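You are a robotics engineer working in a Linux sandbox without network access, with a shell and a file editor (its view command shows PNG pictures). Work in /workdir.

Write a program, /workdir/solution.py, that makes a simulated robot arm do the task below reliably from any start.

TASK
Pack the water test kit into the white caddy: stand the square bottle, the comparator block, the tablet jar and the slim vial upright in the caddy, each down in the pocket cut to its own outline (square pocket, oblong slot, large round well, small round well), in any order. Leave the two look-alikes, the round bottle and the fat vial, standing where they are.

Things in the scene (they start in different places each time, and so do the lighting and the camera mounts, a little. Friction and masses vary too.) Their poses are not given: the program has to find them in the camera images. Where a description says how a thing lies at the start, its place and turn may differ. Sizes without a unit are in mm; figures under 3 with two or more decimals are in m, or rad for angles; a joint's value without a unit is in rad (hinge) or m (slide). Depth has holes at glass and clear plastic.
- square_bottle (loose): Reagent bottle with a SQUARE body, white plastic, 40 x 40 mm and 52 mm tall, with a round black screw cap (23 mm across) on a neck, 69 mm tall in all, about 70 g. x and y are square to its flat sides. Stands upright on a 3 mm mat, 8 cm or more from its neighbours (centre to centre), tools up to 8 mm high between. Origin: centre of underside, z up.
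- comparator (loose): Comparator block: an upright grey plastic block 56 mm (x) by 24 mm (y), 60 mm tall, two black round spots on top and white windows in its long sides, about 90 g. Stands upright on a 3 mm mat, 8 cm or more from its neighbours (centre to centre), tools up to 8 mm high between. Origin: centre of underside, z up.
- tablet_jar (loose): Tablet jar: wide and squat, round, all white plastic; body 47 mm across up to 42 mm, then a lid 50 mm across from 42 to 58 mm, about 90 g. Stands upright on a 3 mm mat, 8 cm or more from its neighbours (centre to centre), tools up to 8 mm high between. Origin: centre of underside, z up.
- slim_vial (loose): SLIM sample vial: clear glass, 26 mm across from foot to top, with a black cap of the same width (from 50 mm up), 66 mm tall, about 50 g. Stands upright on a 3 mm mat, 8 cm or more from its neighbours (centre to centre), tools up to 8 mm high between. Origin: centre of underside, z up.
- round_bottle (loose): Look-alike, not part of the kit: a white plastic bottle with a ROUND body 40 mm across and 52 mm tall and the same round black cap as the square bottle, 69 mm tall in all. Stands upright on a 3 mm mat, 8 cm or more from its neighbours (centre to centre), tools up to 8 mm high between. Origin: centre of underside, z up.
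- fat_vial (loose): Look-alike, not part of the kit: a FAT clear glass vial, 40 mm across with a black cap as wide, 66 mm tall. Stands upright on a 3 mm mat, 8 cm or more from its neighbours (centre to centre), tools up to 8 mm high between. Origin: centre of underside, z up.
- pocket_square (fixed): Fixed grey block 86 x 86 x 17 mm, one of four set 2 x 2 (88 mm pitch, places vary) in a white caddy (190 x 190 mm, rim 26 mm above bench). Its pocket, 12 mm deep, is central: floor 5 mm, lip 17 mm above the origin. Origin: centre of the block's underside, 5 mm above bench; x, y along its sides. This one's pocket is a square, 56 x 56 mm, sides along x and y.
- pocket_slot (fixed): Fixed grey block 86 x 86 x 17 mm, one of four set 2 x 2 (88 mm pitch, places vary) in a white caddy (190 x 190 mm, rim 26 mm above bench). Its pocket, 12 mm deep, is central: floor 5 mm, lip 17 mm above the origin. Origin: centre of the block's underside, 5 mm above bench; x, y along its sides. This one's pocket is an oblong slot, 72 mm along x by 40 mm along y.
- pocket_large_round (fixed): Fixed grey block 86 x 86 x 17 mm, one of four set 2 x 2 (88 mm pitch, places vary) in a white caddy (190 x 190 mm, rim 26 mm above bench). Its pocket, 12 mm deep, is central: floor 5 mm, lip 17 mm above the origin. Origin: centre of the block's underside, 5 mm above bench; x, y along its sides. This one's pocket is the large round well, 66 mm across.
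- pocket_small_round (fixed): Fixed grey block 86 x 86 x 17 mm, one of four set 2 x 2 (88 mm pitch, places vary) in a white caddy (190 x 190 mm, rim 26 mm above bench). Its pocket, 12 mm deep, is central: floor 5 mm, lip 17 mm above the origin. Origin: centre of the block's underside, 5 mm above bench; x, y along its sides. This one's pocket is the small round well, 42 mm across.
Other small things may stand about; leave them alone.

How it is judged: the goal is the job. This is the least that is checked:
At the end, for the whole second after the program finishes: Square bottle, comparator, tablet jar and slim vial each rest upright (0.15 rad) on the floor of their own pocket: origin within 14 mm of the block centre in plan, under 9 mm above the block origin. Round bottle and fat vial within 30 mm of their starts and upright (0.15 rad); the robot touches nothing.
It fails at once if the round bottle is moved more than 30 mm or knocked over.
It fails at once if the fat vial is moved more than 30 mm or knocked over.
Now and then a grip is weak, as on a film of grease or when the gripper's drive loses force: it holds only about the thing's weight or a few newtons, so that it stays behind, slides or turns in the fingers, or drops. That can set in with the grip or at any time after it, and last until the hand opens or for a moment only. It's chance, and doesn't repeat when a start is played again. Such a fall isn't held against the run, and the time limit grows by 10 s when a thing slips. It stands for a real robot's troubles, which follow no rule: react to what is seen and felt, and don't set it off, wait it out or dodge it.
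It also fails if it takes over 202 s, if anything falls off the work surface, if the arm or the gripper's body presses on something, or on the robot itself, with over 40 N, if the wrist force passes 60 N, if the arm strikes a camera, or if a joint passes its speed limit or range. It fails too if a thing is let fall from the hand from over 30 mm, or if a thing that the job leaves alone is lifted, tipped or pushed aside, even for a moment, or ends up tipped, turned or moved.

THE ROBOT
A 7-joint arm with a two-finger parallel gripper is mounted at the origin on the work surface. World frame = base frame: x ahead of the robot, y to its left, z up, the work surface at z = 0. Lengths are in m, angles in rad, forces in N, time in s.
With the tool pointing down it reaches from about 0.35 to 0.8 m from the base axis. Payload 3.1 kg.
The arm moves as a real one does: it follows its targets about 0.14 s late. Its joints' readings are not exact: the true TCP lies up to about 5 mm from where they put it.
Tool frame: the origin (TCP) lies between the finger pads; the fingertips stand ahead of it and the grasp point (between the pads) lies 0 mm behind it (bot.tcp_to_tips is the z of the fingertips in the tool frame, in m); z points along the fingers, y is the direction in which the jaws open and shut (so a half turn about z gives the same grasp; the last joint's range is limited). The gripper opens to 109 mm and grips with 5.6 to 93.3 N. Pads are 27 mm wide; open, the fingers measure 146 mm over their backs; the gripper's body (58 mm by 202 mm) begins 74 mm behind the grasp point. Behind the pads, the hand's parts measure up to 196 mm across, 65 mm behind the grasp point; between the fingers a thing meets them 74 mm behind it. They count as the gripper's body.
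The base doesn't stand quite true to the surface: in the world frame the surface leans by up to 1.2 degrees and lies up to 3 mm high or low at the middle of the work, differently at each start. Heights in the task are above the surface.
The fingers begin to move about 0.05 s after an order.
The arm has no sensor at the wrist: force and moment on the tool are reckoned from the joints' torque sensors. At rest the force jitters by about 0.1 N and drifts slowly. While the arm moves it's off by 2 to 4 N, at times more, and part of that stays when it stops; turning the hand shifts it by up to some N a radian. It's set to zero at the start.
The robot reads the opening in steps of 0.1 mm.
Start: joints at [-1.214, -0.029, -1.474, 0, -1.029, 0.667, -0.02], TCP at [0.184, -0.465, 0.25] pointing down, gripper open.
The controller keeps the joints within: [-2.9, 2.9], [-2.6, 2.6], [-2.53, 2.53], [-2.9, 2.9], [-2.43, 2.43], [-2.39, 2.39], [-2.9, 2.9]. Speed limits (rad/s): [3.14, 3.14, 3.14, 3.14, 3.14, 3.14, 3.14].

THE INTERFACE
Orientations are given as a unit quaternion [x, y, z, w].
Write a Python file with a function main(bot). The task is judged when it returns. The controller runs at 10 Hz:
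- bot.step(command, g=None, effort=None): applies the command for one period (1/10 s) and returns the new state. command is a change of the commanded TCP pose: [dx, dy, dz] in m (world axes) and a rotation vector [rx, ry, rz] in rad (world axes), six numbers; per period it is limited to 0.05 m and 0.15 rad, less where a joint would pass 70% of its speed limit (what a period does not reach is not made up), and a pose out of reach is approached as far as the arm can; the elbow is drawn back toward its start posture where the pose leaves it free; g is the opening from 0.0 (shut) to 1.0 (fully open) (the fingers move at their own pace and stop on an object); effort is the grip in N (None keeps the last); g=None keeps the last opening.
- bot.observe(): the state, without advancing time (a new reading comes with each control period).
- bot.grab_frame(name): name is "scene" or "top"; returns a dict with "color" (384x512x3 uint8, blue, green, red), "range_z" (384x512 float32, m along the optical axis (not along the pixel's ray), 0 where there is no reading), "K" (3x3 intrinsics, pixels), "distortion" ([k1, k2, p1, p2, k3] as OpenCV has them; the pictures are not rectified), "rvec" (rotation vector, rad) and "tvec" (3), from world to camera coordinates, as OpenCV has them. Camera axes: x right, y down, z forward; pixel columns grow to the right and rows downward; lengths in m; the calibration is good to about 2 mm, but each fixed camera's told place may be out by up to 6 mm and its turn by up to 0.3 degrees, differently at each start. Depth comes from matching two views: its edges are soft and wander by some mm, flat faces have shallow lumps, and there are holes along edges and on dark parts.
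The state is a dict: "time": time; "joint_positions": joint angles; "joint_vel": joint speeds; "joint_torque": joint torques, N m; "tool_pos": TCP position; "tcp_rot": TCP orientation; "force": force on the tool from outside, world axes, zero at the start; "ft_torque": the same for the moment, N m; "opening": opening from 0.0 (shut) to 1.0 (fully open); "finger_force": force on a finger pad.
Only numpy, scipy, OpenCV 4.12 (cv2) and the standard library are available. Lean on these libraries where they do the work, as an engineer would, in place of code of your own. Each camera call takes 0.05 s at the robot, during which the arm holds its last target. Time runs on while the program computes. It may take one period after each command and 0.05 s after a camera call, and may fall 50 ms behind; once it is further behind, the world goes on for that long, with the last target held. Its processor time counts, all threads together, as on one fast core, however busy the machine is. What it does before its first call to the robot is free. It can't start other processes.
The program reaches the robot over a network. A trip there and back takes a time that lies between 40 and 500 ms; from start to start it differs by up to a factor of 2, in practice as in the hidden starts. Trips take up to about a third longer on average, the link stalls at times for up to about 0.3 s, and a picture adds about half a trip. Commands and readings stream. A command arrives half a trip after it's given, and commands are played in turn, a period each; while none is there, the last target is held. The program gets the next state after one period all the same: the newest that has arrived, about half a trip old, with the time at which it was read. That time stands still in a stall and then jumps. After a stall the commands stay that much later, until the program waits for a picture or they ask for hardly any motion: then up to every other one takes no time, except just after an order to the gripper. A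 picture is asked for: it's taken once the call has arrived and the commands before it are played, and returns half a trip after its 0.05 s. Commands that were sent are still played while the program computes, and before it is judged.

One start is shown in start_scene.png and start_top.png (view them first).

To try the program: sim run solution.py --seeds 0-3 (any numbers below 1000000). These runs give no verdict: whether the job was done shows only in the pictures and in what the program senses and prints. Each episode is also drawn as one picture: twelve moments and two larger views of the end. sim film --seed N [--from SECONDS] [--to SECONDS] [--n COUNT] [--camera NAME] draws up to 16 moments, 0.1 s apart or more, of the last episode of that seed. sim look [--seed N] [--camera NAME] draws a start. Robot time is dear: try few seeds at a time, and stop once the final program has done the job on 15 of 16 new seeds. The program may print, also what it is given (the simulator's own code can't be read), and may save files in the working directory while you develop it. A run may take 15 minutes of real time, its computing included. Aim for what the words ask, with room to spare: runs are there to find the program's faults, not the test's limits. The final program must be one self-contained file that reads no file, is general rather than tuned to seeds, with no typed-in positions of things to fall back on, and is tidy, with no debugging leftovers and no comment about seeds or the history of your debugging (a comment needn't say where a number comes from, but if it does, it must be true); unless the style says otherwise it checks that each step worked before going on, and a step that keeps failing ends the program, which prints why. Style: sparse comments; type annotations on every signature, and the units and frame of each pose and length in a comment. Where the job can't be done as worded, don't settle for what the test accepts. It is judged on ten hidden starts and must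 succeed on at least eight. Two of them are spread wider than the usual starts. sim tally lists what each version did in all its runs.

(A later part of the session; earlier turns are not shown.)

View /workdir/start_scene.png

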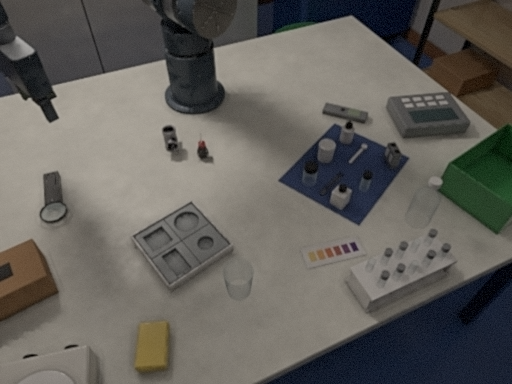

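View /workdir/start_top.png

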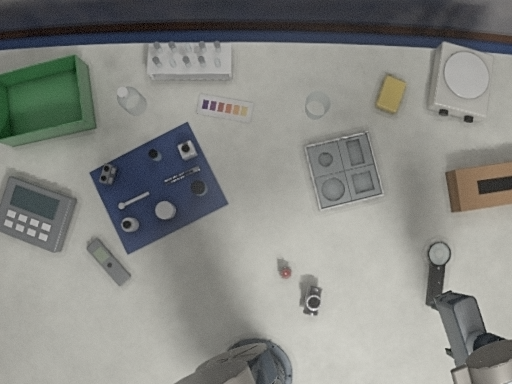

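```bash
cd /workdir; cat > fk.py <<'E'
import pickle,numpy as np,cv2,glob
from sol import *
S=[s for t in('782418091','782469257') for c,g,s in pickle.load(open(f'data/r_{t}.pkl','rb'))['steps']]+[l[2] for l in pickle.load(open('data/e1.pkl','rb'))['log']]
q=np.array([s['joint_positions'] for s in S]);p=np.array([s['tool_pos'] for s in S])
a=np.cumsum(np.c_[q[:,1],-q[:,2],-q[:,4],q[:,5]],1)
r=p[:,0]*np.cos(q[:,0])+p[:,1]*np.sin(q[:,0])
A=np.r_[np.c_[np.sin(a),np.cos(a[:,:2]),r*0],np.c_[np.cos(a),-np.sin(a[:,:2]),r*0+1]];b=np.r_[r,p[:,2]]
x=np.linalg.lstsq(A,b,rcond=None)[0];print(x.round(4),np.std(A@x-b),q.min(0),q.max(0))
e=pickle.load(open('data/e1.pkl','rb'))
class B:
    def __init__(s,d): s.d=d;s.i=0
    def grab_frame(s,n): s.i+=1;return s.d[n][s.i%3]
    def observe(s): return e['log'][0][2]
T=[]
for f in sorted(glob.glob('data/f_*.pkl')):
    P=Packer(B(pickle.load(open(f,'rb'))));t=P.things[KINDS[1]];col=[]
    v=P.look('scene',3);sg=np.sign(turn(v.camera.position[:2]-t.pose[:2],-t.pose[2])[1])
    x,z=np.meshgrid(np.arange(-40,40,.25)/1e3,np.arange(70,-10,-.25)/1e3)
    for v,L in((v,np.dstack([x,x*0+sg*.012,z])),(P.look('top',3),np.dstack([x,z-.03,x*0+.06]))):
        I=np.clip(v.brightness(turn(L,t.pose[2])+np.r_[t.pose[:2],.003])*1.8,0,255).astype('u1');I[::40,::4]=255;I[::4,::40]=255;col.append(I)
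    T.append(np.vstack(col))
cv2.imwrite('o.png',np.hstack(T))
E
python3 fk.py
```

View /workdir/o.png

```text
[ 2.962e-01  4.289e-01  1.344e-01  3.605e-01 -1.000e-04  2.000e-04
  3.659e-01] 1.1383974576239037e-05 [-1.22043977e+00 -2.54188943e-01 -1.91322122e+00 -5.64093586e-04
 -1.07709354e+00  3.93283299e-01 -1.43546510e+00] [ 0.72968698  0.82474586 -0.62100838  0.01882342 -0.60005933  1.09591847
  1.4729601 ]
```

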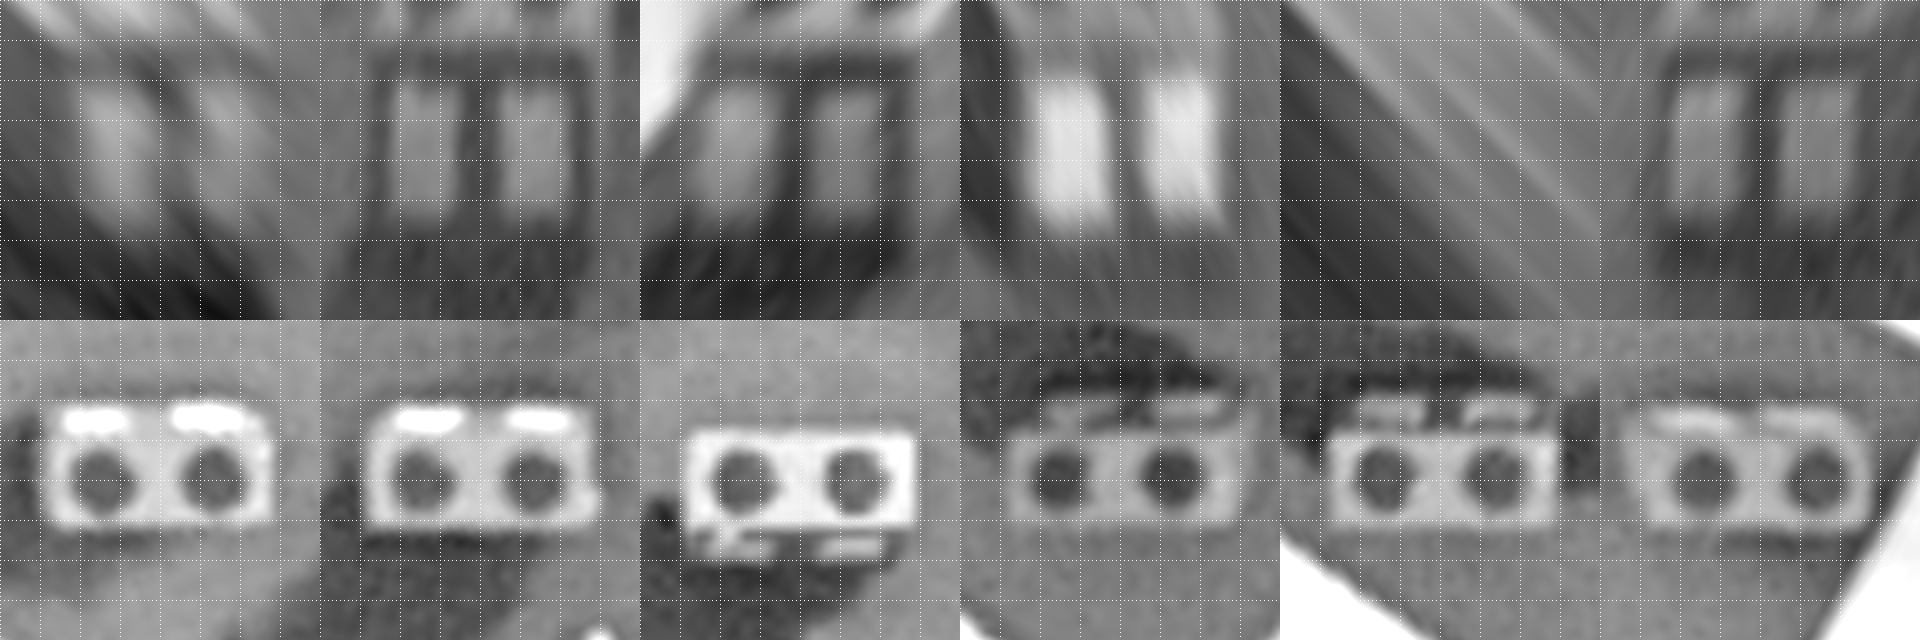

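```bash
cd /workdir; cat > solution.py <<'E'
"""Pack the water test kit into its caddy.

Lengths are in m, angles in rad, forces in N. The "world" frame is the robot's base frame. The "bench" frame is the top
camera's idea of it, levelled so that the work surface is z = 0; the hand is shown to a camera to tie the two together.
A plan pose is (x, y, yaw) and a hand pose is the TCP's (x, y, z, yaw, pitch), both in the bench frame.
"""
from collections.abc import Callable, Iterator
from dataclasses import dataclass, replace
from functools import cache
from itertools import product
from typing import Any

import cv2
import numpy as np
from scipy import ndimage, optimize
from scipy.sparse import coo_matrix, csgraph
from scipy.spatial import KDTree
from scipy.spatial.transform import Rotation

Array = np.ndarray
Edges = tuple[Array, Array]  # points (m, bench frame) and unit tangents
Frame = dict[str, Any]

# Heights above the bench, m.
MAT_Z = 0.003
TOOL_Z = 0.011
FLOOR_Z = 0.010
LIP_Z = 0.022
RIM_Z = 0.026
CADDY_SIDE = 0.190  # m
POCKET_PITCH = 0.088  # m


class Failure(Exception):
    """The job cannot go on."""


class Mishap(Exception):
    """A pick or a carry went wrong; look again and retry."""


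# ---------------------------------------------------------------- shapes


@dataclass(frozen=True)
class Prism:
    """A box or a cylinder about the z axis of its owner's frame; sizes and heights in m."""
    round: bool
    size: tuple[float, float]
    bottom: float
    top: float
    tone: float  # brightness as a share of the bench's; 0 for glass

    @property
    def area(self) -> float:
        return self.size[0] * self.size[1] * (np.pi / 4 if self.round else 1)

    @cache
    def outline(self, step: float = 0.003) -> tuple[Array, Array]:
        """Plan points (m, owner's frame) about `step` apart along the outline, and their outward normals."""
        half = np.array(self.size) / 2
        if self.round:
            angles = np.linspace(0, 2 * np.pi, round(2 * np.pi * half[0] / step), endpoint=False)
            normals = np.c_[np.cos(angles), np.sin(angles)]
            return normals * half, normals
        points, normals = [], []
        for normal in np.array([[1.0, 0.0], [0.0, 1.0], [-1.0, 0.0], [0.0, -1.0]]):
            along = normal[::-1] * half
            shares = spread(-1, 1, step / np.linalg.norm(along))
            points += [normal * half + share * along for share in shares]
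            normals += [normal] * len(shares)
        return np.array(points), np.array(normals)

    def covers(self, points: Array) -> Array:
        """Which points (m, owner's frame) lie within the outline in plan."""
        scaled = np.abs(points[..., :2]) / (np.array(self.size) / 2)
        return (np.linalg.norm(scaled, axis=-1) if self.round else scaled.max(axis=-1)) < 1

    def edges(self, pose: Array, base: float, eye: Array | None = None) -> Edges:
        """The upper edge, and the lower one where `eye` sees it, for an owner at a plan pose and height `base`."""
        points, normals = (turn(array, pose[2]) for array in self.outline())
        points = points + pose[:2]
        tangents = at_height(turn(normals, np.pi / 2), 0.0)
        seen = np.zeros(len(points), bool) if eye is None else (normals * (eye[:2] - points)).sum(axis=1) > 0.1
        return (np.r_[at_height(points, base + self.top), at_height(points[seen], base + self.bottom)],
                np.r_[tangents, tangents[seen]])


WHITE, GREY, BLACK, GLASS = 1.0, 0.6, 0.3, 0.0


def box(x: float, y: float, bottom: float, top: float, tone: float = GREY) -> Prism:
    return Prism(False, (x, y), bottom, top, tone)


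def cylinder(diameter: float, bottom: float, top: float, tone: float = GREY) -> Prism:
    return Prism(True, (diameter, diameter), bottom, top, tone)


@dataclass(frozen=True)
class Kind:
    """A thing on the mat. Its own frame has the origin at the centre of the underside, z up."""
    name: str
    parts: tuple[Prism, ...]  # from the bottom up
    pocket: Prism | None = None
    marks: tuple[tuple[float, Prism], ...] = ()  # paint on the surface, each moved along x by so many m

    @property
    def height(self) -> float:
        return self.parts[-1].top

    @property
    def widest(self) -> Prism:
        return max(reversed(self.parts), key=lambda part: part.area)

    @property
    def radius(self) -> float:
        return float(np.linalg.norm(self.widest.outline()[0], axis=1).max())

    @cache
    def skin(self) -> tuple[Array, Array, Array]:
        """Evenly spread surface points (m, own frame), their normals and their tones."""
        step, faces = 0.004, []
        for i, part in enumerate(self.parts):
            ring, normals = part.outline(step)
            faces += [(at_height(ring, z), at_height(normals, 0.0), part) for z in spread(part.bottom, part.top, step)]
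            grid = np.array(list(product(*(spread(-size / 2, size / 2, step) for size in part.size))))
            for z, up, next_to in ((part.bottom, -1, self.parts[:i]), (part.top, 1, self.parts[i + 1:])):
                bare = grid[part.covers(grid) & ~np.any([other.covers(grid) for other in next_to], axis=0)]
                faces.append((at_height(bare, z), np.tile([0, 0, up], (len(bare), 1)), part))
        points, normals = (np.concatenate([face[i] for face in faces]) for i in (0, 1))
        tones = np.concatenate([np.full(len(face[0]), face[2].tone) for face in faces])
        for x, mark in self.marks:
            tones[mark.covers(points - [x, 0, 0]) & (points[:, 2] >= mark.bottom) & (points[:, 2] <= mark.top)] = mark.tone
        return points, normals, tones


SCREW_CAP = cylinder(0.023, 0.055, 0.069, BLACK)
SPOT, WINDOW = cylinder(0.016, 0.060, 0.060, BLACK), box(0.016, 0.030, 0.014, 0.050, WHITE)
KIT = (
    Kind("square bottle", (box(0.040, 0.040, 0, 0.052, WHITE), SCREW_CAP), box(0.056, 0.056, FLOOR_Z, LIP_Z)),
    Kind("comparator", (box(0.056, 0.024, 0, 0.060),), box(0.072, 0.040, FLOOR_Z, LIP_Z),
         tuple(product((-0.014, 0.014), (SPOT, WINDOW)))),
    Kind("tablet jar", (cylinder(0.047, 0, 0.042, WHITE), cylinder(0.050, 0.042, 0.058, WHITE)),
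         cylinder(0.066, FLOOR_Z, LIP_Z)),
    Kind("slim vial", (cylinder(0.026, 0, 0.050, GLASS), cylinder(0.026, 0.050, 0.066, BLACK)),
         cylinder(0.042, FLOOR_Z, LIP_Z)),
)
LOOK_ALIKES = (
    Kind("round bottle", (cylinder(0.040, 0, 0.052, WHITE), SCREW_CAP)),
    Kind("fat vial", (cylinder(0.040, 0, 0.050, GLASS), cylinder(0.040, 0.050, 0.066, BLACK))),
)


@dataclass(frozen=True)
class Standing:
    kind: Kind
    pose: Array  # plan pose
    base: float  # underside above the bench, m

    @property
    def centre(self) -> Array:
        return np.r_[self.pose[:2], self.base + self.kind.height / 2]

    def surface(self) -> Array:
        return turn(self.kind.skin()[0], self.pose[2]) + np.r_[self.pose[:2], self.base]

    def edges(self, eye: Array) -> Edges:
        parts = [part.edges(self.pose, self.base, eye) for part in self.kind.parts if part.tone != GLASS]
        spots = [mark.edges(self.pose + turn(np.array([x, 0, 0]), self.pose[2]), self.base)
                 for x, mark in self.kind.marks if mark.top == self.kind.height]
        return join(parts + spots)


@dataclass(frozen=True)
class Fallen:
    """A thing in any attitude."""
    kind: Kind
    centre: Array  # halfway up its axis: m, bench frame
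    rotation: Rotation  # own frame to bench frame

    @property
    def axis(self) -> Array:
        return self.rotation.apply([0, 0, 1])

    def surface(self) -> Array:
        return self.rotation.apply(self.kind.skin()[0] - [0, 0, self.kind.height / 2]) + self.centre


Thing = Standing | Fallen


@dataclass(frozen=True)
class Caddy:
    pose: Array  # plan pose
    pockets: dict[Kind, Array]  # plan poses

    def edges(self) -> Edges:
        return join([kind.pocket.edges(pose, 0.0) for kind, pose in self.pockets.items()])

    def covers(self, points: Array, margin: float = 0.0) -> Array:
        """Which points (m, bench frame) lie over the caddy or within `margin` of it."""
        return np.abs(turn(points[..., :2] - self.pose[:2], -self.pose[2])).max(axis=-1) < CADDY_SIDE / 2 + margin

    def moved(self, move: Array) -> "Caddy":
        pose = self.pose + move
        return Caddy(pose, {kind: turn(old - self.pose, move[2]) + pose for kind, old in self.pockets.items()})


def spread(low: float, high: float, step: float) -> Array:
    """Midpoints of equal intervals about `step` long."""
    count = max(round((high - low) / step), 1)
    return low + (np.arange(count) + 0.5) * (high - low) / count


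def turn(points: Array, yaw: float) -> Array:
    """Plan or 3-D points turned about z."""
    cos, sin, size = np.cos(yaw), np.sin(yaw), points.shape[-1]
    return points @ np.array([[cos, sin, 0], [-sin, cos, 0], [0, 0, 1]])[:size, :size]


def wrap(angle: float) -> float:
    return (angle + np.pi) % (2 * np.pi) - np.pi


def azimuth(point: Array) -> float:
    return float(np.arctan2(point[1], point[0]))


def at_height(xy: Array, z: float) -> Array:
    return np.concatenate([xy, np.full((*xy.shape[:-1], 1), z)], axis=-1)


def plan_distance(points: Array, point: Array) -> Array:
    return np.linalg.norm(points[..., :2] - point[:2], axis=-1)


def join(pieces: list[Edges]) -> Edges:
    return np.concatenate([points for points, _ in pieces]), np.concatenate([tangents for _, tangents in pieces])


def thin(points: Array, cell: float) -> Array:
    return points[np.unique((points / cell).round().astype(int), axis=0, return_index=True)[1]]


# ---------------------------------------------------------------- cameras


class Camera:
    """A fixed camera, posed in the bench frame."""

    def __init__(self, frames: list[Frame]) -> None:
        first = frames[0]
        self.matrix, self.distortion = first["K"], first["distortion"]
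        rows, columns = first["range_z"].shape
        pixels = np.dstack(np.meshgrid(np.arange(columns, dtype=float), np.arange(rows, dtype=float)))
        ideal = cv2.undistortPoints(pixels.reshape(-1, 1, 2), self.matrix, self.distortion)
        self.rays = at_height(ideal.reshape(rows, columns, 2), 1.0)  # camera frame
        self.rotation = Rotation.from_rotvec(np.ravel(first["rvec"])).inv()  # camera to bench
        self.position = -self.rotation.apply(np.ravel(first["tvec"]))  # m, bench frame
        self.lean, self.rise = self._find_bench(View(self, frames).points)
        self.move(self.lean.inv(), self.lean.inv().apply([0, 0, -self.rise]))

    @staticmethod
    def _find_bench(points: Array) -> tuple[Rotation, float]:
        """The bench's lean, and its height (m) at the origin, from points in the world frame."""
        points = points[::2, ::2].reshape(-1, 3)
        points = points[(np.hypot(points[:, 0], points[:, 1]) < 0.85) & (points[:, 0] > 0.2)]
        design, plane = at_height(points[:, :2], 1.0), np.zeros(3)
        for band in (0.03, 0.012, 0.006, 0.004, 0.003, 0.003):
            near = np.abs(points[:, 2] - design @ plane) < band
            plane = np.linalg.lstsq(design[near], points[near, 2], rcond=None)[0]
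        return Rotation.from_rotvec([plane[1], -plane[0], 0]), float(plane[2])

    def move(self, rotation: Rotation, shift: Array) -> None:
        self.rotation = rotation * self.rotation
        self.position = rotation.apply(self.position) + shift

    def to_local(self, points: Array) -> Array:
        """From the bench frame to the camera frame, m."""
        return (points - self.position) @ self.rotation.as_matrix()

    def project(self, points: Array) -> Array:
        """Pixels of points given in m in the bench frame."""
        pixels = cv2.projectPoints(self.to_local(points), np.zeros(3), np.zeros(3), self.matrix, self.distortion)[0]
        return pixels.reshape(-1, 2)

    def silhouette(self, thing: Thing, margin: int) -> Array:
        """The pixels within `margin` of a thing."""
        mask = np.zeros(self.rays.shape[:2], np.uint8)
        hull = cv2.convexHull(self.project(thing.surface()).round().astype(np.int32))
        return cv2.dilate(cv2.fillConvexPoly(mask, hull, 1), np.ones((2 * margin + 1,) * 2)) > 0


class View:
    """The mean of some frames of a still scene."""

    def __init__(self, camera: Camera, frames: list[Frame]) -> None:
        self.camera = camera
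        self.colour = np.mean([frame["color"] for frame in frames], axis=0, dtype=np.float32)
        self.grey = self.colour.mean(axis=-1)
        self.slopes = [cv2.Scharr(self.colour, -1, *axes, scale=1 / 32) for axes in ((1, 0), (0, 1))]
        ranges = np.array([frame["range_z"] for frame in frames])
        readings = (ranges > 0).sum(axis=0)
        self.range = np.where(readings > 0, ranges.sum(axis=0) / np.maximum(readings, 1), np.nan)  # m
        self.glass = ndimage.binary_opening(readings == 0, np.ones((2, 2)))

    @property
    def points(self) -> Array:
        """What each pixel sees: m, bench frame, NaN at holes."""
        return (self.camera.rays * self.range[..., None]) @ self.camera.rotation.as_matrix().T + self.camera.position

    def brightness(self, points: Array) -> Array:
        return sample(self.grey, self.camera.project(points))

    def contrast(self, points: Array, tangents: Array) -> float:
        """How well edges show in the picture."""
        pixels, ahead = np.split(self.camera.project(np.r_[points, points + 0.001 * tangents]), 2)
        along = (ahead - pixels) / np.linalg.norm(ahead - pixels, axis=1, keepdims=True)
        by_column, by_row = (sample(slope, pixels, cv2.INTER_CUBIC) for slope in self.slopes)
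        return float(np.mean(np.linalg.norm(along[:, 1:] * by_column - along[:, :1] * by_row, axis=1) ** 0.7))


def sample(image: Array, pixels: Array, method: int = cv2.INTER_LINEAR) -> Array:
    return cv2.remap(image, pixels[None].astype(np.float32), None, method, borderMode=cv2.BORDER_REPLICATE)[0]


def blobs(mask: Array, least: int) -> list[Array]:
    count, labels, stats, _ = cv2.connectedComponentsWithStats(mask.astype(np.uint8))
    return [labels == i for i in range(1, count) if stats[i, cv2.CC_STAT_AREA] >= least]


def maximise(score: Callable[[Array], float], start: Array, steps: list[float], tolerance: float) -> tuple[Array, float]:
    """A local maximum and its score, to within `tolerance` times the first steps."""
    simplex = np.r_[np.zeros((1, len(steps))), np.eye(len(steps))]
    best = optimize.minimize(lambda u: -score(start + u * steps), simplex[0], method="Nelder-Mead",
                             options={"initial_simplex": simplex, "xatol": tolerance, "fatol": np.inf, "maxfev": 250})
    return start + best.x * steps, -best.fun


def align(outlines: dict[View, Edges], centre: Array, reach: float = 0.0) -> tuple[Array, float]:
    """The plan shift (m) and the turn about `centre` that lay model edges on those in the views, and the score."""
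    pivot = at_height(centre, 0.0)

    def score(move: Array) -> float:
        return sum(view.contrast(turn(points - pivot, move[2]) + pivot + [*move[:2], 0], turn(tangents, move[2]))
                   for view, (points, tangents) in outlines.items())

    offsets = np.arange(-reach, reach + 1e-6, 0.003)
    start = max((np.array([x, y, 0.0]) for x, y in product(offsets, offsets)), key=score)
    size = np.mean([plan_distance(points, centre).mean() for points, _ in outlines.values()])
    return maximise(score, start, [0.0015, 0.0015, 0.0015 / size], 0.04)


# ---------------------------------------------------------------- the first survey


def find_caddy(top: View) -> Caddy:
    points, candidates = top.points, []
    for blob in blobs(ndimage.binary_opening((points[..., 2] > 0.013) & (points[..., 2] < 0.04), np.ones((3, 3))), 1200):
        centre, sides, degrees = cv2.minAreaRect(points[blob][:, :2].astype(np.float32))
        if np.abs(np.array(sides) - CADDY_SIDE).max() < 0.03:
            candidates.append(sort_pockets(points, np.array([*centre, np.radians(degrees)])))
    if not candidates:
        raise Failure("the caddy is not in view")
    rough = min(candidates, key=lambda candidate: candidate[1])[0]
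    starts = [rough.moved(np.array([0, 0, yaw])) for yaw in (-0.05, 0, 0.05)]
    caddy, move, _ = max(((c, *align({top: c.edges()}, c.pose[:2], 0.003)) for c in starts), key=lambda fit: fit[2])
    return caddy.moved(move)


def sort_pockets(points: Array, pose: Array) -> tuple[Caddy, float]:
    """The arrangement of pockets that best explains the heights seen in a caddy at a plan pose, and its misfit."""
    points = points[plan_distance(points, pose) < CADDY_SIDE]
    centres = [pose[:2] + turn(np.array(corner) * POCKET_PITCH / 2, pose[2]) for corner in product((-1, 1), repeat=2)]
    misfit, yaws = np.zeros((4, 4)), np.zeros((4, 4))
    for (i, kind), (j, centre) in product(enumerate(KIT), enumerate(centres)):
        options = []
        for yaw in (pose[2], pose[2] + np.pi / 2):
            local = turn(points[:, :2] - centre, -yaw)
            block = np.abs(local).max(axis=1) < 0.041
            options.append((np.var(points[block, 2] - np.where(kind.pocket.covers(local[block]), FLOOR_Z, LIP_Z)), yaw))
        misfit[i, j], yaws[i, j] = min(options)
    rows, columns = optimize.linear_sum_assignment(misfit)
    pockets = {KIT[i]: np.r_[centres[j], yaws[i, j]] for i, j in zip(rows, columns)}
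    return Caddy(pose, pockets), float(misfit[rows, columns].sum())


class Mat:
    """The largest coloured patch that lies flat on the bench."""

    def __init__(self, top: View) -> None:
        points = top.points
        flat = np.abs(points[..., 2] - MAT_Z) < 0.008
        hue = top.colour / (top.colour.sum(axis=-1, keepdims=True) + 1)
        coloured = np.linalg.norm(hue - np.median(hue[flat], axis=0), axis=-1) > 0.07
        patches = blobs(ndimage.binary_opening(flat & coloured, np.ones((3, 3))), 2000)
        if not patches:
            raise Failure("the mat is not in view")
        centre, sides, degrees = cv2.minAreaRect(points[max(patches, key=np.sum)][:, :2].astype(np.float32))
        self.pose = np.array([*centre, np.radians(degrees)])  # plan pose
        self.half = np.array(sides) / 2  # m
        self.tools = at_height(points[flat & ~coloured & self.covers(points, -0.008)][:, :2], TOOL_Z)  # m, bench frame

    def covers(self, points: Array, margin: float = 0.0) -> Array:
        """Which points (m, bench frame) lie over the mat or within `margin` of it."""
        return (np.abs(turn(points[..., :2] - self.pose[:2], -self.pose[2])) < self.half + margin).all(axis=-1)


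def fit_standing(views: list[View], kind: Kind, xy: Array, base: float) -> tuple[Standing, float]:
    """The upright thing near `xy` (m, bench frame) that fits the pictures' edges best, and its score."""
    yaws = [0.0] if kind.widest.round else np.arange(0, np.pi, 0.15)
    thing = max((Standing(kind, np.r_[xy, yaw], base) for yaw in yaws),
                key=lambda t: sum(view.contrast(*t.edges(view.camera.position)) for view in views))
    move, score = align({view: thing.edges(view.camera.position) for view in views}, xy)
    return replace(thing, pose=thing.pose + move), score


def find_things(views: list[View], mat: Mat) -> dict[Kind, Standing]:
    """Name and place the six things on the mat by outline, shade and size. The top view comes first."""
    top, kinds = views[0], KIT + LOOK_ALIKES
    points = top.points
    bench_grey = np.median(top.grey[np.abs(points[..., 2]) < 0.004])
    lids = [points[blob] for blob in blobs(points[..., 2] > 0.04, 15)]
    lids = [lid for lid in lids if mat.covers(lid.mean(axis=0), 0.01)]
    if len(lids) < len(kinds):
        raise Failure(f"only {len(lids)} of the {len(kinds)} things show on the mat")
    fits = [[fit_standing(views, kind, lid[:, :2].mean(axis=0), MAT_Z) for lid in lids] for kind in kinds]
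    scores = np.array([[score for _, score in row] for row in fits])
    cost = 1 - scores / scores.max(axis=0)
    for i, j in np.ndindex(cost.shape):
        thing, kind = fits[i][j][0], kinds[i]
        ring = turn(kind.widest.outline()[0] * 0.8, thing.pose[2]) + thing.pose[:2]
        middle = top.brightness(at_height(thing.pose[None, :2], MAT_Z + kind.height))[0] / kind.parts[-1].tone
        border = np.median(top.brightness(at_height(ring, MAT_Z + kind.widest.top))) / kind.widest.tone
        area = len(lids[j]) * ((top.camera.position[2] - kind.height) / top.camera.matrix[0, 0]) ** 2
        cost[i, j] += np.abs(np.log([middle / bench_grey, border / bench_grey, area / kind.widest.area])) @ [0.3, 0.3, 0.5]
    return {kinds[i]: fits[i][j][0] for i, j in zip(*optimize.linear_sum_assignment(cost))}


def register(scene: View, caddy: Caddy, things: list[Standing]) -> None:
    """Move the scene camera's pose so that it sees the caddy and the things where the top camera does."""
    sites = np.array([caddy.pose[:2], np.mean([thing.pose[:2] for thing in things], axis=0)])
    models = caddy.edges(), join([thing.edges(scene.camera.position) for thing in things])
    seen = sites + [align({scene: model}, site, 0.021)[0][:2] for model, site in zip(models, sites)]
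    yaw = wrap(azimuth(sites[1] - sites[0]) - azimuth(seen[1] - seen[0]))
    shift = sites.mean(axis=0) - turn(seen.mean(axis=0), yaw)
    if np.linalg.norm(turn(seen[0], yaw) + shift - sites[0]) > 0.005:
        raise Failure("the two cameras disagree about the scene")
    scene.camera.move(Rotation.from_euler("z", yaw), at_height(shift, 0.0))


def find_glass(top: View, scene: View) -> Array:
    """Points (m, bench frame) that fall in a depth hole of both cameras and link up with the bench."""
    rays, eye = top.camera.rotation.apply(top.camera.rays[top.glass]), top.camera.position
    points = np.concatenate([eye + rays * (z - eye[2]) / rays[:, 2:] for z in np.arange(0.02, 0.2, 0.01)])
    points = thin(points[ndimage.map_coordinates(scene.glass, scene.camera.project(points)[:, ::-1].T, order=0)], 0.006)
    a, b = KDTree(points).query_pairs(0.014, output_type="ndarray").T
    labels = csgraph.connected_components(coo_matrix((np.ones(len(a)), (a, b)), shape=(len(points),) * 2), False)[1]
    return points[np.isin(labels, labels[points[:, 2] < 0.025])]


def find_clutter(top: View, scene: View, caddy: Caddy, mat: Mat, things: list[Standing]) -> Array:
    """Points (m, bench frame) that fill everything on the bench except the six things."""
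    points = top.points
    solid = points[ndimage.binary_opening(points[..., 2] > 0.009, np.ones((3, 3))) & (points[..., 2] < 0.22)]
    solid[:, 2] = np.where(caddy.covers(solid, 0.006), np.minimum(solid[:, 2], RIM_Z), solid[:, 2])
    solid = np.concatenate([solid[solid[:, 2] > drop + 0.009] - [0, 0, drop] for drop in np.arange(0, 0.2, 0.02)])
    clutter = np.r_[solid, find_glass(top, scene), mat.tools]
    keep = (clutter[:, 0] > 0.1) & (np.linalg.norm(clutter[:, :2], axis=1) < 0.98)
    for thing in things:
        keep &= plan_distance(clutter, thing.pose) > thing.kind.radius + 0.018
    return thin(clutter[keep], 0.005)


# ---------------------------------------------------------------- finding a thing again


class Change:
    """What a view shows that neither the bare scene nor the other things account for."""

    def __init__(self, view: View, bare_range: Array, others: list[Thing]) -> None:
        self.view, self.points = view, view.points
        self.solid = ~(bare_range - view.range < 0.007) & (self.points[..., 2] > 0.008) & (self.points[..., 2] < 0.11)
        if others:
            tree = KDTree(np.concatenate([thing.surface() for thing in others]))
            self.solid[self.solid] = np.isinf(tree.query(self.points[self.solid], distance_upper_bound=0.01)[0])
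        nearest = ndimage.distance_transform_edt(np.isnan(view.range), return_distances=False, return_indices=True)
        glass = view.glass & np.isfinite(bare_range)
        self.layers = np.dstack([view.range[tuple(nearest)], self.solid, glass, np.log(view.grey + 5)]).astype(np.float32)

    def support(self, thing: Fallen) -> float:
        """How much of the change a thing explains, less what speaks against it; in visible skin points."""
        camera, points = self.view.camera, thing.surface()
        normals, tones = thing.rotation.apply(thing.kind.skin()[1]), thing.kind.skin()[2]
        sight = camera.position - thing.centre
        weights = normals @ sight / np.linalg.norm(sight)
        points, normals, tones, weights = (array[weights > 0.05] for array in (points, normals, tones, weights))
        ranges, solid, glass, log_grey = sample(self.layers, camera.project(points)).T
        gap = ranges - camera.to_local(points)[:, 2]
        agreement = np.where(tones == GLASS, glass, solid / (1 + (gap / 0.01) ** 2))
        agreement = np.where(gap < -0.04, 0.3, agreement)  # hidden behind something else
        opaque = (tones != GLASS) & (gap > -0.04)
        shading = np.c_[normals, np.ones(len(normals))][opaque] * weights[opaque, None]
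        light = (log_grey[opaque] - np.log(tones[opaque])) * weights[opaque]
        stains = np.abs(light - shading @ np.linalg.solve(shading.T @ shading + np.diag([1, 1, 1, 1e-3]), shading.T @ light))
        return float(weights @ (agreement - 0.3) - 0.6 * stains.sum())


def fit_fallen(changes: list[Change], guess: Fallen) -> tuple[Fallen, float]:
    """The best pose near a guess, and the support for it."""
    def posed(move: Array) -> Fallen:
        return Fallen(guess.kind, guess.centre + move[:3], Rotation.from_rotvec(move[3:]) * guess.rotation)

    move, score = maximise(lambda m: sum(change.support(posed(m)) for change in changes), np.zeros(6),
                           [0.004] * 3 + [0.15] * 3, 0.1)
    return posed(move), score


def search(changes: list[Change], kind: Kind) -> Fallen | None:
    """Look for a thing in any attitude wherever the top view, which comes first, has changed."""
    top, fits = changes[0], []
    spins = [0.0] if kind.widest.size[0] == kind.widest.size[1] else [0.0, np.pi / 2]
    attitudes = product(np.arange(0, 2 * np.pi, np.pi / 8), (0, 0.5, np.pi / 2, np.pi), spins)
    rotations = [Rotation.from_euler("ZYZ", angles) for angles in attitudes]
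    for blob in blobs(ndimage.binary_opening(top.solid, np.ones((3, 3))), 15):
        seen = top.points[blob]
        peak = np.percentile(seen[:, 2], 90)
        middle = seen[seen[:, 2] > 0.6 * peak].mean(axis=0)
        guesses = []
        for rotation in rotations:
            opaque = Fallen(kind, np.zeros(3), rotation).surface()[kind.skin()[2] != GLASS]
            guesses.append(Fallen(kind, np.r_[middle[:2] - opaque[:, :2].mean(axis=0), peak - opaque[:, 2].max()], rotation))
        fits += [(guess, sum(change.support(guess) for change in changes)) for guess in guesses
                 if guess.surface()[:, 2].min() > -0.012]
    starts: list[Fallen] = []
    for guess, _ in sorted(fits, key=lambda fit: -fit[1]):
        if len(starts) < 6 and all(guess.axis @ other.axis < 0.9 for other in starts):
            starts.append(guess)
    refined = [fit_fallen(changes, guess) for guess in starts]
    for r in refined: print('   cand', r[0].centre, r[0].axis, round(r[1], 1))  # DBG
    thing, score = max(refined, key=lambda fit: fit[1], default=(None, 0.0))
    return fit_fallen(changes, thing)[0] if score > least_support(kind) else None


def least_support(kind: Kind) -> float:
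    return 0.04 * len(kind.skin()[0])


# ---------------------------------------------------------------- the arm

PERIOD = 0.1  # s
FULL_OPENING = 0.109  # m
GRIP_FORCE = 12.0  # N; light enough that a thing pressed on the floor slides in the fingers
TOUCH_FORCE = 5.0  # N
# The hand in the tool frame, m.
TIP_Z = 0.011
PAD_HALF_WIDTH = 0.0135
FINGER_THICKNESS = 0.0185
BODY_HALF_LENGTH = 0.098
BODY_HALF_THICKNESS = 0.028
BODY_BACK_Z = -0.190
WRIST_Z = -0.36
SHOULDER = np.array([0, 0, 0.366])  # m, world frame
REACH = (0.31, 0.80)  # from shoulder to wrist, m


def hand_rotation(pose: Array) -> Rotation:
    """Tool to bench. The jaws close across the yaw direction; a positive pitch swings the fingertips toward it."""
    return Rotation.from_euler("ZY", [pose[3], np.pi - pose[4]])


def raised(pose: Array, z: float) -> Array:
    """A hand pose with the TCP `z` m above the bench."""
    return np.r_[pose[:2], z, pose[3:]]


class Arm:
    """Moves the hand in the bench frame."""

    def __init__(self, bot: Any, cameras: list[Camera]) -> None:
        self.bot = bot
        self.state = bot.observe()
        self.lean = Rotation.concatenate([camera.lean for camera in cameras]).mean()
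        self.matrix = self.lean.as_matrix()  # bench to world, followed by self.shift (m)
        self.shift = np.array([0, 0, np.mean([camera.rise for camera in cameras])])
        self.holding = False
        self.sent = self._reading()

    def _reading(self) -> tuple[Array, Rotation]:
        """TCP position (m) and rotation in the world frame."""
        return np.array(self.state["tool_pos"]), Rotation.from_quat(self.state["tcp_rot"])

    def _to_bench(self, position: Array, rotation: Rotation) -> Array:
        axes = (self.lean.inv() * rotation).as_matrix()
        point = np.linalg.solve(self.matrix, position - self.shift)
        yaw = azimuth(point) + wrap(azimuth(axes[:, 1]) - np.pi / 2 - azimuth(point))
        return np.r_[point, yaw, np.arcsin(turn(axes[:, 2], -yaw)[0])]

    @property
    def target(self) -> Array:
        return self._to_bench(*self.sent)

    @property
    def pose(self) -> Array:
        return self._to_bench(*self._reading())

    @property
    def opening(self) -> float:
        return self.state["opening"] * FULL_OPENING

    def correct(self, believed: Array, seen: Array) -> None:
        """Refit the bench-to-world map from two TCP places (m, bench frame), as believed and as seen."""
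        span = seen[1] - seen[0]
        error = believed[1] - believed[0] - span
        stretch = np.outer(error, span) + np.outer([-error[1], error[0], 0], [-span[1], span[0], 0])
        change = np.eye(3) + stretch / (span @ span)
        self.shift = self.shift + self.matrix @ (believed[0] - change @ seen[0])
        self.matrix = self.matrix @ change

    def step(self, pose: Array | None = None, opening: float | None = None) -> bool:
        """Send a hand pose or an opening (m), or just wait a period. True if a fresh reading came."""
        command, before = np.zeros(6), self.state["time"]
        if pose is not None:
            position, rotation = self.matrix @ pose[:3] + self.shift, self.lean * hand_rotation(pose)
            command = np.r_[position - self.sent[0], (rotation * self.sent[1].inv()).as_rotvec()]
            self.sent = position, rotation
        self.state = self.bot.step(command, None if opening is None else opening / FULL_OPENING, GRIP_FORCE)
        if self.holding and self.opening < 0.008:
            self.holding = False
            raise Mishap("it slipped out of the fingers")
        return self.state["time"] > before

    def follow(self, poses: Array, speed: float, stop: Callable[[], bool] = lambda: False) -> bool:
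        """Run through hand poses at up to `speed` (m/s), easing in and out. True if `stop` cut it short."""
        path = np.vstack([self.target, poses])
        legs = np.diff(path, axis=0)
        turn_rate = 0.7 if np.abs(path[:, 4]).max() > 0.1 else 1.1  # rad/s
        seconds = np.maximum(np.linalg.norm(legs[:, :3], axis=1) / speed, np.linalg.norm(legs[:, 3:], axis=1) / turn_rate)
        clock = np.r_[0, np.cumsum(seconds + 1e-9)]
        pace = np.convolve(np.ones(int(np.ceil(clock[-1] / PERIOD))), np.hanning(int(4 + 16 * speed))[1:-1])
        for moment in np.cumsum(pace) / pace.sum() * clock[-1]:
            self.step(np.array([np.interp(moment, clock, column) for column in path.T]))
            if stop():
                return True
        return False

    def wait(self, tolerance: float, stop: Callable[[], bool] = lambda: False) -> bool:
        """Wait until the TCP is within `tolerance` (m) of its target (True), or rests elsewhere, or `stop` holds."""
        rested = 0
        for _ in range(50):
            if self.step():
                rested = rested + 1 if np.abs(self.state["joint_vel"]).max() < 0.01 else 0
            position, rotation = self._reading()
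            if stop() or rested >= 10:
                break
            if max(np.linalg.norm(position - self.sent[0]), (rotation * self.sent[1].inv()).magnitude() / 6) < tolerance:
                return True
        return False

    def settle(self, tolerance: float = 0.0012) -> None:
        """Bring the TCP to within `tolerance` (m) of its target, making up for motion that the controller left out."""
        goal = self.target
        for _ in range(3):
            if self.wait(tolerance):
                return
            self.sent = self._reading()
            self.follow(goal, 0.05)
        raise Failure(f"the arm does not reach {goal.round(3)}")

    def travel(self, pose: Array) -> None:
        """Rise to the height of a hand pose, then swing about the base to it."""
        if self.target[2] < pose[2] - 0.02:
            self.follow(raised(self.target, pose[2]), 0.2)
        start = self.target
        path = np.linspace(start, pose, 20)
        radius, angle = np.linspace(*([np.hypot(*end[:2]), azimuth(end)] for end in (start, pose)), 20).T
        path[:, 0], path[:, 1] = radius * np.cos(angle), radius * np.sin(angle)
        self.follow(path, 0.4)

    def lower(self, stages: list[tuple[Array, float]]) -> bool:
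        """Go down through (hand pose, m/s) stages from rest. On a touch, stop, ease off and return True."""
        idle = self.state["force"][2]

        def touching() -> bool:
            return self.state["force"][2] - idle > TOUCH_FORCE

        if not any(self.follow(pose, speed, touching) for pose, speed in stages):
            self.wait(0.0012, touching)
            if not touching():
                return False
        for _ in range(4):
            self.step()
        self.follow(raised(self.target, self.pose[2]), 0.04)
        return True

    def set_opening(self, opening: float) -> None:
        """Order an opening (m) and wait until the fingers get there or stop on something."""
        self.holding = False
        start, history = self.opening, []
        self.step(opening=opening)
        for _ in range(30):
            if self.step():
                history.append(self.opening)
            stopped = len(history) >= 3 and np.ptp(history[-3:]) < 0.0004 and abs(self.opening - start) > 0.002
            if stopped or abs(self.opening - opening) < 0.001:
                return


def see_hand(view: View, pose: Array) -> Array:
    """Where the TCP is (m, bench frame), from a view of the hand's broad side at about the given hand pose."""
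    rotation = hand_rotation(pose)
    side = np.sign(rotation.inv().apply(view.camera.position - pose[:3])[0])
    cloud = (view.points - pose[:3]) @ rotation.as_matrix()
    cloud = cloud[np.linalg.norm(cloud - [0, 0, -0.13], axis=-1) < 0.15]
    offset = np.zeros(3)  # m, tool frame
    for band in (0.025, 0.008):
        x, y, z = (cloud - offset).T
        face = (np.abs(side * x - BODY_HALF_THICKNESS) < band) & (np.abs(y) < 0.07) & (np.abs(z + 0.135) < 0.03)
        back = (np.abs(z - BODY_BACK_Z) < band) & (np.abs(np.abs(y) - 0.06) < 0.022) & (np.abs(side * x - 0.006) < 0.012)
        if face.sum() < 100 or back.sum() < 15:
            raise Failure("the hand is not where the camera expects it")
        offset += [np.median(x[face]) - side * BODY_HALF_THICKNESS, 0, np.median(z[back]) - BODY_BACK_Z]

    def end_contrast(y: float) -> float:
        end = np.array([[side * 0.016, y, z] for z in spread(-0.17, -0.1, 0.003)])
        return view.contrast(rotation.apply(end + offset) + pose[:3], rotation.apply([[0, 0, 1]] * len(end)))

    offset[1] = max(spread(-0.025, 0.025, 0.0005),
                    key=lambda y: end_contrast(y - BODY_HALF_LENGTH) * end_contrast(y + BODY_HALF_LENGTH))
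    print('hand', offset)  # DBG
    return pose[:3] + rotation.apply(offset)


# ---------------------------------------------------------------- planning

GRASP_HEIGHT = 0.036  # TCP above an upright thing's underside, m
CARRY_Z = 0.122  # TCP above the bench, m
TRAVEL_Z = 0.15  # TCP above the bench, m
APPROACH_GAP = 0.012  # between each pad and the thing, m
RELEASE_GAP = 0.007  # m
LEAST_ROOM = 0.002  # between the hand and anything else, m


@dataclass(frozen=True)
class Grasp:
    pose: Array  # hand pose
    width: float  # across the jaws, m
    swing: float = 0.0  # pitch to add before putting the thing down
    penalty: float = 0.0  # in m of room


@dataclass(frozen=True)
class Plan:
    thing: Thing
    grasp: Grasp
    leave: Array  # hand pose
    merit: float  # in m of room


def standing_grasps(thing: Standing) -> Iterator[Grasp]:
    body = thing.kind.widest
    for quarter in np.arange(0, 4, 1 / 6 if body.round else 1):
        width = body.size[1 - int(quarter) % 2]
        for extra in (0.0, 0.007):
            pose = np.r_[thing.pose[:2], thing.base + GRASP_HEIGHT + extra, thing.pose[2] + quarter * np.pi / 2, 0]
            yield Grasp(pose, width, penalty=0.3 * (width - min(body.size)) + extra)


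def fallen_grasps(thing: Fallen) -> Iterator[Grasp]:
    """Grasps with the jaws closing along the level line that the thing has tipped about."""
    body, axes = thing.kind.widest, thing.rotation.as_matrix()
    level = int(np.argmin(np.abs(axes[2, :2])))
    heading = azimuth(thing.axis) if body.round else azimuth(axes[:, level]) + np.pi / 2
    for yaw in (heading, heading + np.pi):
        along = turn(thing.axis, -yaw)
        tilt = float(np.arctan2(along[0], along[2]))
        to_side = tilt - np.copysign(np.pi / 2, tilt)
        if abs(tilt) < 0.7:
            options = [(-tilt, tilt, 0.0), (0.0, tilt, 0.03)]
        elif abs(tilt) < 2.0:
            options = [(-tilt / 3, tilt, 0.0), (-tilt / 2, tilt, 0.002), (0.0, to_side, 0.08)]
        else:
            options = [(-to_side / 3, to_side, 0.0), (-to_side / 2, to_side, 0.002)]
        for (pitch, swing, penalty), extra in product(options, (0.0, 0.005, 0.01)):
            point = thing.centre + 0.006 * thing.axis
            corner = TIP_Z * np.cos(pitch) + PAD_HALF_WIDTH * abs(np.sin(pitch))
            point[2] = max(point[2], corner + MAT_Z + 0.003) + extra
            yield Grasp(np.r_[point, yaw, pitch], body.size[level], swing, penalty + extra)


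def unwound(pose: Array) -> Array:
    """The same hand pose with the yaw within half a turn of the arm's direction."""
    return np.r_[pose[:3], azimuth(pose) + wrap(pose[3] - azimuth(pose)), pose[4]]


def wrist_turn(pose: Array) -> float:
    return abs(pose[3] - azimuth(pose))


def reachable(pose: Array) -> bool:
    wrist = hand_rotation(pose).apply([0, 0, WRIST_Z]) + pose[:3] - SHOULDER
    return REACH[0] < np.hypot(*wrist[:2]) and np.linalg.norm(wrist) < REACH[1] and wrist_turn(pose) < 2.5 - abs(pose[4]) / 2


def room(obstacles: KDTree, pose: Array, opening: float) -> float:
    """Least distance (m) from the obstacles to the fingers, the hand and the wrist; height counts double."""
    near = obstacles.data[obstacles.query_ball_point(pose[:3], 0.16 + 0.3 * abs(pose[4]))]
    rotation = hand_rotation(pose).as_matrix()
    local = ((near - pose[:3]) @ rotation)[:, None]
    corners = np.array([[PAD_HALF_WIDTH, opening / 2 + FINGER_THICKNESS, TIP_Z], [0.029, 0.101, -0.065], [0.1, 0.1, -0.27]])
    gaps = (local - np.clip(local, corners * [-1, -1, 0] - [0, 0, 1], corners)) @ rotation.T
    return float(np.linalg.norm(gaps * [1, 1, 2], axis=-1).min(initial=1.0))


def carry_route(start: Array, goal: Array, avoid: Array, spare: Array) -> Array:
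    """A smooth plan route (m, bench frame) that keeps away from `avoid` points and further from `spare` points."""
    cell = 0.01
    low = np.minimum(start, goal) - 0.2
    shape = tuple(((np.maximum(start, goal) + 0.2 - low) / cell).astype(int))
    grid = low + cell * np.indices(shape).reshape(2, -1).T
    radius = np.linalg.norm(grid, axis=1)
    cost = 1 + 50 * ((radius < 0.36) | (radius > 0.75))
    for points, weight, fade in ((avoid, 12, 0.03), (spare, 40, 0.04)):
        distance = KDTree(points[:, :2]).query(grid, distance_upper_bound=4 * fade)[0]
        cost = cost + weight * np.exp(-(distance / fade) ** 2 / 2)
    tree = KDTree(grid)
    a, b = tree.query_pairs(2.3 * cell, output_type="ndarray").T
    graph = coo_matrix((np.linalg.norm(grid[a] - grid[b], axis=1) * (cost[a] + cost[b]), (a, b)), shape=(len(grid),) * 2)
    first, last = tree.query([start, goal])[1]
    onward = csgraph.dijkstra(graph, directed=False, indices=last, return_predecessors=True)[1]
    nodes = [first]
    while nodes[-1] != last:
        nodes.append(onward[nodes[-1]])
    route = np.r_[[start] * 4, grid[nodes[1:-1]], [goal] * 4]
    return ndimage.gaussian_filter1d(route, 1.2, axis=0, mode="nearest", radius=3)


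# ---------------------------------------------------------------- the job

MOST_TRIES = 6  # for each thing


class Packer:
    def __init__(self, bot: Any) -> None:
        self.bot = bot
        frames = {name: self.grab(name, 3) for name in ("top", "scene")}
        self.cameras = {name: Camera(shots) for name, shots in frames.items()}
        top, scene = (View(self.cameras[name], shots) for name, shots in frames.items())
        self.caddy, self.mat = find_caddy(top), Mat(top)
        register(scene, self.caddy, list(find_things([top], self.mat).values()))
        standing = find_things([top, scene], self.mat)
        self.things: dict[Kind, Thing] = dict(standing)
        self.clutter = find_clutter(top, scene, self.caddy, self.mat, list(standing.values()))  # m, bench frame
        self.bare_ranges = [self.without_kit(view) for view in (top, scene)]
        self.arm = Arm(bot, list(self.cameras.values()))

    def grab(self, name: str, count: int) -> list[Frame]:
        return [self.bot.grab_frame(name) for _ in range(count)]

    def look(self, name: str, count: int) -> View:
        return View(self.cameras[name], self.grab(name, count))

    def without_kit(self, view: View) -> Array:
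        """A view's ranges (m) with the kit things taken off the mat."""
        camera = view.camera
        mat_range = (MAT_Z - camera.position[2]) / (camera.rays @ camera.rotation.as_matrix()[2])
        return np.where(np.any([camera.silhouette(self.things[kind], 3) for kind in KIT], axis=0), mat_range, view.range)

    def calibrate(self) -> None:
        """Show the hand to the scene camera over the caddy and over the mat."""
        believed, seen = [], []
        for site in sorted((self.caddy.pose[:2], self.mat.pose[:2]), key=azimuth):
            self.arm.travel(np.r_[site, TRAVEL_Z, azimuth(self.cameras["scene"].position[:2] - site), 0])
            self.arm.settle()
            view = self.look("scene", 2)
            self.arm.step()
            believed.append(self.arm.pose[:3])
            seen.append(see_hand(view, self.arm.pose))
        self.arm.correct(np.array(believed), np.array(seen))

    def others(self, kind: Kind) -> list[Thing]:
        return [thing for thing in self.things.values() if thing.kind != kind]

    def obstacles(self, kind: Kind) -> Array:
        return np.concatenate([self.clutter] + [thing.surface() for thing in self.others(kind)])

    def packed(self, kind: Kind) -> bool:
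        thing = self.things[kind]
        return (isinstance(thing, Standing) and thing.base == FLOOR_Z
                and plan_distance(thing.pose, self.caddy.pockets[kind]) < 0.012)

    def free_spots(self, obstacles: Array, near: Array) -> Array:
        """A few places (m, bench frame) on the bare bench, well clear of everything and handy to `near`."""
        spots = np.array([turn(np.array([r, 0]), a) for r, a in product(spread(0.44, 0.68, 0.03), spread(-1, 1, 0.05))])
        spots = spots[~self.mat.covers(spots, 0.04)]
        space = KDTree(obstacles[:, :2]).query(spots)[0]
        return spots[np.argsort(0.1 * plan_distance(spots, near) - np.minimum(space, 0.1))[:8]]

    def releases(self, thing: Thing, grasp: Grasp, spots: Array) -> Iterator[Array]:
        """Hand poses that put a thing in its pocket or, if the hand or the thing is tilted, down on a free spot."""
        pitch = grasp.pose[4] + grasp.swing
        held = turn(np.vstack([thing.centre, thing.surface()]) - grasp.pose[:3], -grasp.pose[3])
        held = Rotation.from_euler("y", -grasp.swing).apply(held)  # m, from the TCP, x along the hand's yaw
        height = -held[:, 2].min()
        if abs(pitch) < 1e-6 and (isinstance(thing, Standing) or thing.axis[2] > np.cos(0.7)):
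            body, pocket = thing.kind.widest, self.caddy.pockets[thing.kind]
            for quarter in np.arange(0, 4, 1 / 6 if body.round else 1):
                if body.size[1 - int(quarter) % 2] == grasp.width:
                    yaw = pocket[2] + quarter * np.pi / 2
                    yield unwound(np.r_[pocket[:2] - turn(held[0, :2], yaw), FLOOR_Z + height, yaw, 0])
        else:
            for spot, side in product(spots, (-1, 1)):
                yield np.r_[spot, height, azimuth(spot) + side * np.pi / 2, pitch]

    def plans(self, kind: Kind) -> Iterator[Plan]:
        """All ways to move a thing on, rated by the room round the hand and by how little the wrist turns."""
        thing, points = self.things[kind], self.obstacles(kind)
        obstacles, standing = KDTree(points), isinstance(thing, Standing)
        spots = np.empty((0, 2)) if standing else self.free_spots(points, thing.centre)

        @cache
        def room_at(pose: tuple[float, ...], opening: float) -> float:
            return room(obstacles, np.array(pose), opening) if reachable(np.array(pose)) else 0.0

        for grasp in standing_grasps(thing) if standing else fallen_grasps(thing):
            take = unwound(grasp.pose)
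            take_room = room_at(tuple(take), grasp.width + 2 * APPROACH_GAP)
            for leave in self.releases(thing, grasp, spots) if take_room > LEAST_ROOM else ():
                leave_room = room_at(tuple(leave.round(5)), grasp.width + 2 * RELEASE_GAP)
                if leave_room > LEAST_ROOM:
                    turning = abs(take[3] - leave[3]) + (wrist_turn(take) + wrist_turn(leave)) / 2
                    merit = min(take_room, 0.03) + min(leave_room, 0.02) + 3 * min(take_room, leave_room, 0.012)
                    yield Plan(thing, replace(grasp, pose=take), leave, merit - 0.002 * turning - grasp.penalty)

    def pick(self, plan: Plan) -> None:
        arm, take, width = self.arm, plan.grasp.pose, plan.grasp.width
        arm.step(opening=width + 2 * APPROACH_GAP)
        arm.travel(raised(take, TRAVEL_Z))
        arm.follow(raised(take, plan.thing.surface()[:, 2].max() + 0.03), 0.2)
        arm.settle(0.002)
        stages = [(take, 0.08)] if isinstance(plan.thing, Standing) else [(take, 0.03)]
        if arm.lower(stages) and arm.pose[2] > take[2] + 0.008:
            raise Mishap("the fingers met something on the way down")
        arm.set_opening(0.0)
        print('grip', round(arm.state['time'], 1), round(arm.opening, 4), round(arm.state['finger_force'], 1))  # DBG
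        if abs(arm.opening - width) > 0.006:
            reading = arm.opening
            arm.set_opening(width + 2 * APPROACH_GAP)
            raise Mishap(f"the fingers closed to {reading * 1000:.0f} mm")
        arm.holding = True
        arm.follow(raised(take, CARRY_Z), 0.12)

    def carry(self, plan: Plan) -> None:
        obstacles = self.obstacles(plan.thing.kind)
        spare = np.concatenate([self.things[kind].surface() for kind in LOOK_ALIKES])
        route = carry_route(plan.grasp.pose[:2], plan.leave[:2], obstacles[obstacles[:, 2] > 0.04], spare)
        path = np.linspace(self.arm.target, raised(plan.leave, CARRY_Z), len(route))
        path[:, :2] = route
        self.arm.follow(path, 0.2)

    def put_down(self, plan: Plan) -> None:
        """Feel for the floor from well above it, since the thing may have slid down in the fingers."""
        arm, leave = self.arm, plan.leave
        arm.follow(raised(leave, leave[2] + 0.045), 0.1)
        arm.settle()
        speed = 0.025 if abs(arm.opening - plan.grasp.width) < 0.005 else 0.008
        hit = arm.lower([(raised(leave, leave[2] + 0.005), speed), (raised(leave, leave[2] - 0.006), 0.008)])
        print('touch', round(arm.state['time'], 1), hit, round(arm.pose[2] - leave[2], 4), round(arm.opening, 4))  # DBG
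        arm.set_opening(plan.grasp.width + 2 * RELEASE_GAP)

    def stand_aside(self, bearing: float) -> tuple[list[View], float]:
        """Swing the arm to a bearing about the base and look with both cameras."""
        pose = np.r_[turn(np.array([0.47, 0]), bearing), TRAVEL_Z, bearing, 0]
        self.arm.travel(pose)
        return [self.look("top", 2), self.look("scene", 1)]

    def changes(self, views: list[View], kind: Kind) -> list[Change]:
        return [Change(view, bare, self.others(kind)) for view, bare in zip(views, self.bare_ranges)]

    def settled(self, views: list[View], thing: Fallen) -> Thing:
        """The thing as a standing one, placed by its edges, if it is upright."""
        print('   fit', thing.kind.name, thing.centre, thing.axis, round(thing.centre[2] - thing.kind.height / 2, 4))  # DBG
        if thing.axis[2] < np.cos(0.14):
            return thing
        if self.caddy.covers(thing.centre):
            base = FLOOR_Z if thing.centre[2] - thing.kind.height / 2 < (FLOOR_Z + LIP_Z) / 2 else LIP_Z
        else:
            base = MAT_Z if self.mat.covers(thing.centre) else 0.0
        return fit_standing(views, thing.kind, thing.centre[:2], base)[0]

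    def confirm(self, views: list[View], expected: Standing) -> bool:
        """True, and noted, if a thing stands upright about where it is expected."""
        kind = expected.kind
        guess = Fallen(kind, expected.centre, Rotation.from_euler("z", expected.pose[2]))
        fit, score = fit_fallen(self.changes(views, kind), guess)
        thing = self.settled(views, fit)
        print('   support', round(score / len(kind.skin()[0]), 3), getattr(thing, 'pose', expected.pose) - expected.pose)  # DBG
        if score < 2 * least_support(kind) or isinstance(thing, Fallen) or plan_distance(thing.pose, expected.pose) > 0.012:
            return False
        self.things[kind] = thing
        return True

    def find(self, views: list[View], kind: Kind) -> bool:
        fit = search(self.changes(views, kind), kind)
        if fit is not None:
            self.things[kind] = self.settled(views, fit)
        return fit is not None

    def recover(self, kind: Kind, last_seen: Array) -> None:
        """Find a thing that is not where it should be, and any other that it may have knocked."""
        side = 1 if azimuth(last_seen) < 0 else -1
        for bearing in (1.2 * side, -1.2 * side):
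            views = self.stand_aside(bearing)
            if self.find(views, kind):
                for other in self.others(kind):
                    near = min(plan_distance(other.centre, p) for p in (last_seen, self.things[kind].centre)) < 0.11
                    if other.kind in KIT and near and not (isinstance(other, Standing) and self.confirm(views, other)):
                        self.find(views, other.kind)
                return
        raise Failure(f"the {kind.name} is nowhere to be seen")

    def review(self, plan: Plan) -> None:
        """See how a thing stands after it has been let go."""
        kind, place = plan.thing.kind, plan.leave
        side = 1 if azimuth(self.mat.pose) > azimuth(place) else -1
        views = self.stand_aside(azimuth(place) + 0.75 * side)
        in_pocket = self.caddy.covers(place) and self.confirm(views, Standing(kind, self.caddy.pockets[kind], FLOOR_Z))
        if not in_pocket and not self.find(views, kind):
            self.recover(kind, place)

    def run(self) -> None:
        self.calibrate()
        tries = dict.fromkeys(KIT, 0)
        while waiting := [kind for kind in KIT if not self.packed(kind)]:
            plan = max((plan for kind in waiting for plan in self.plans(kind)), key=lambda p: p.merit, default=None)
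            if plan is None:
                raise Failure("no safe grasp for the " + " or the ".join(kind.name for kind in waiting))
            kind = plan.thing.kind
            tries[kind] += 1
            if tries[kind] > MOST_TRIES:
                raise Failure(f"the {kind.name} is not in its pocket after {MOST_TRIES} tries")
            print('PLAN', round(self.arm.state['time'], 1), kind.name, plan.grasp.pose, plan.leave, round(plan.merit, 3))  # DBG
            try:
                self.pick(plan)
                self.carry(plan)
                self.put_down(plan)
            except Mishap as mishap:
                print(f"{kind.name}: {mishap}")
                print('   at', self.arm.state['time'], self.arm.pose)  # DBG
                self.recover(kind, self.arm.pose)
            else:
                self.review(plan)
        print("All four things were seen standing in their pockets.")


def main(bot: Any) -> None:
    cv2.setNumThreads(1)
    try:
        Packer(bot).run()
    except Failure as failure:
        print(f"Stopped: {failure}")
E
sed -i 's/-> tuple\[list\[View\], float\]:/-> list[View]:/' solution.py
cat > t3.py <<'E'
import pickle,glob,time
from solution import *
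np.set_printoptions(precision=4,suppress=True,linewidth=200)
e=pickle.load(open('data/e1.pkl','rb'))
class B:
    def __init__(s,d): s.d=d;s.i=0
    def grab_frame(s,n): s.i+=1;return s.d[n][s.i%3]
    def observe(s): return e['log'][0][2]
for f in sorted(glob.glob('data/f_*.pkl')):
    t=time.time();p=Packer(B(pickle.load(open(f,'rb'))));t1=time.time()
    n=[max(p.plans(k),key=lambda p:p.merit).merit for k in KIT];print('====',t1-t,time.time()-t1,len(p.clutter),np.array(n))
    views=[p.look('top',2),p.look('scene',1)]
    for k in KIT:
        t=time.time();print(p.confirm(views,p.things[k]),time.time()-t)
for k in KIT:
    t=time.time();p.find(views,k);print(time.time()-t)
E
OMP_NUM_THREADS=1 python3 t3.py
```

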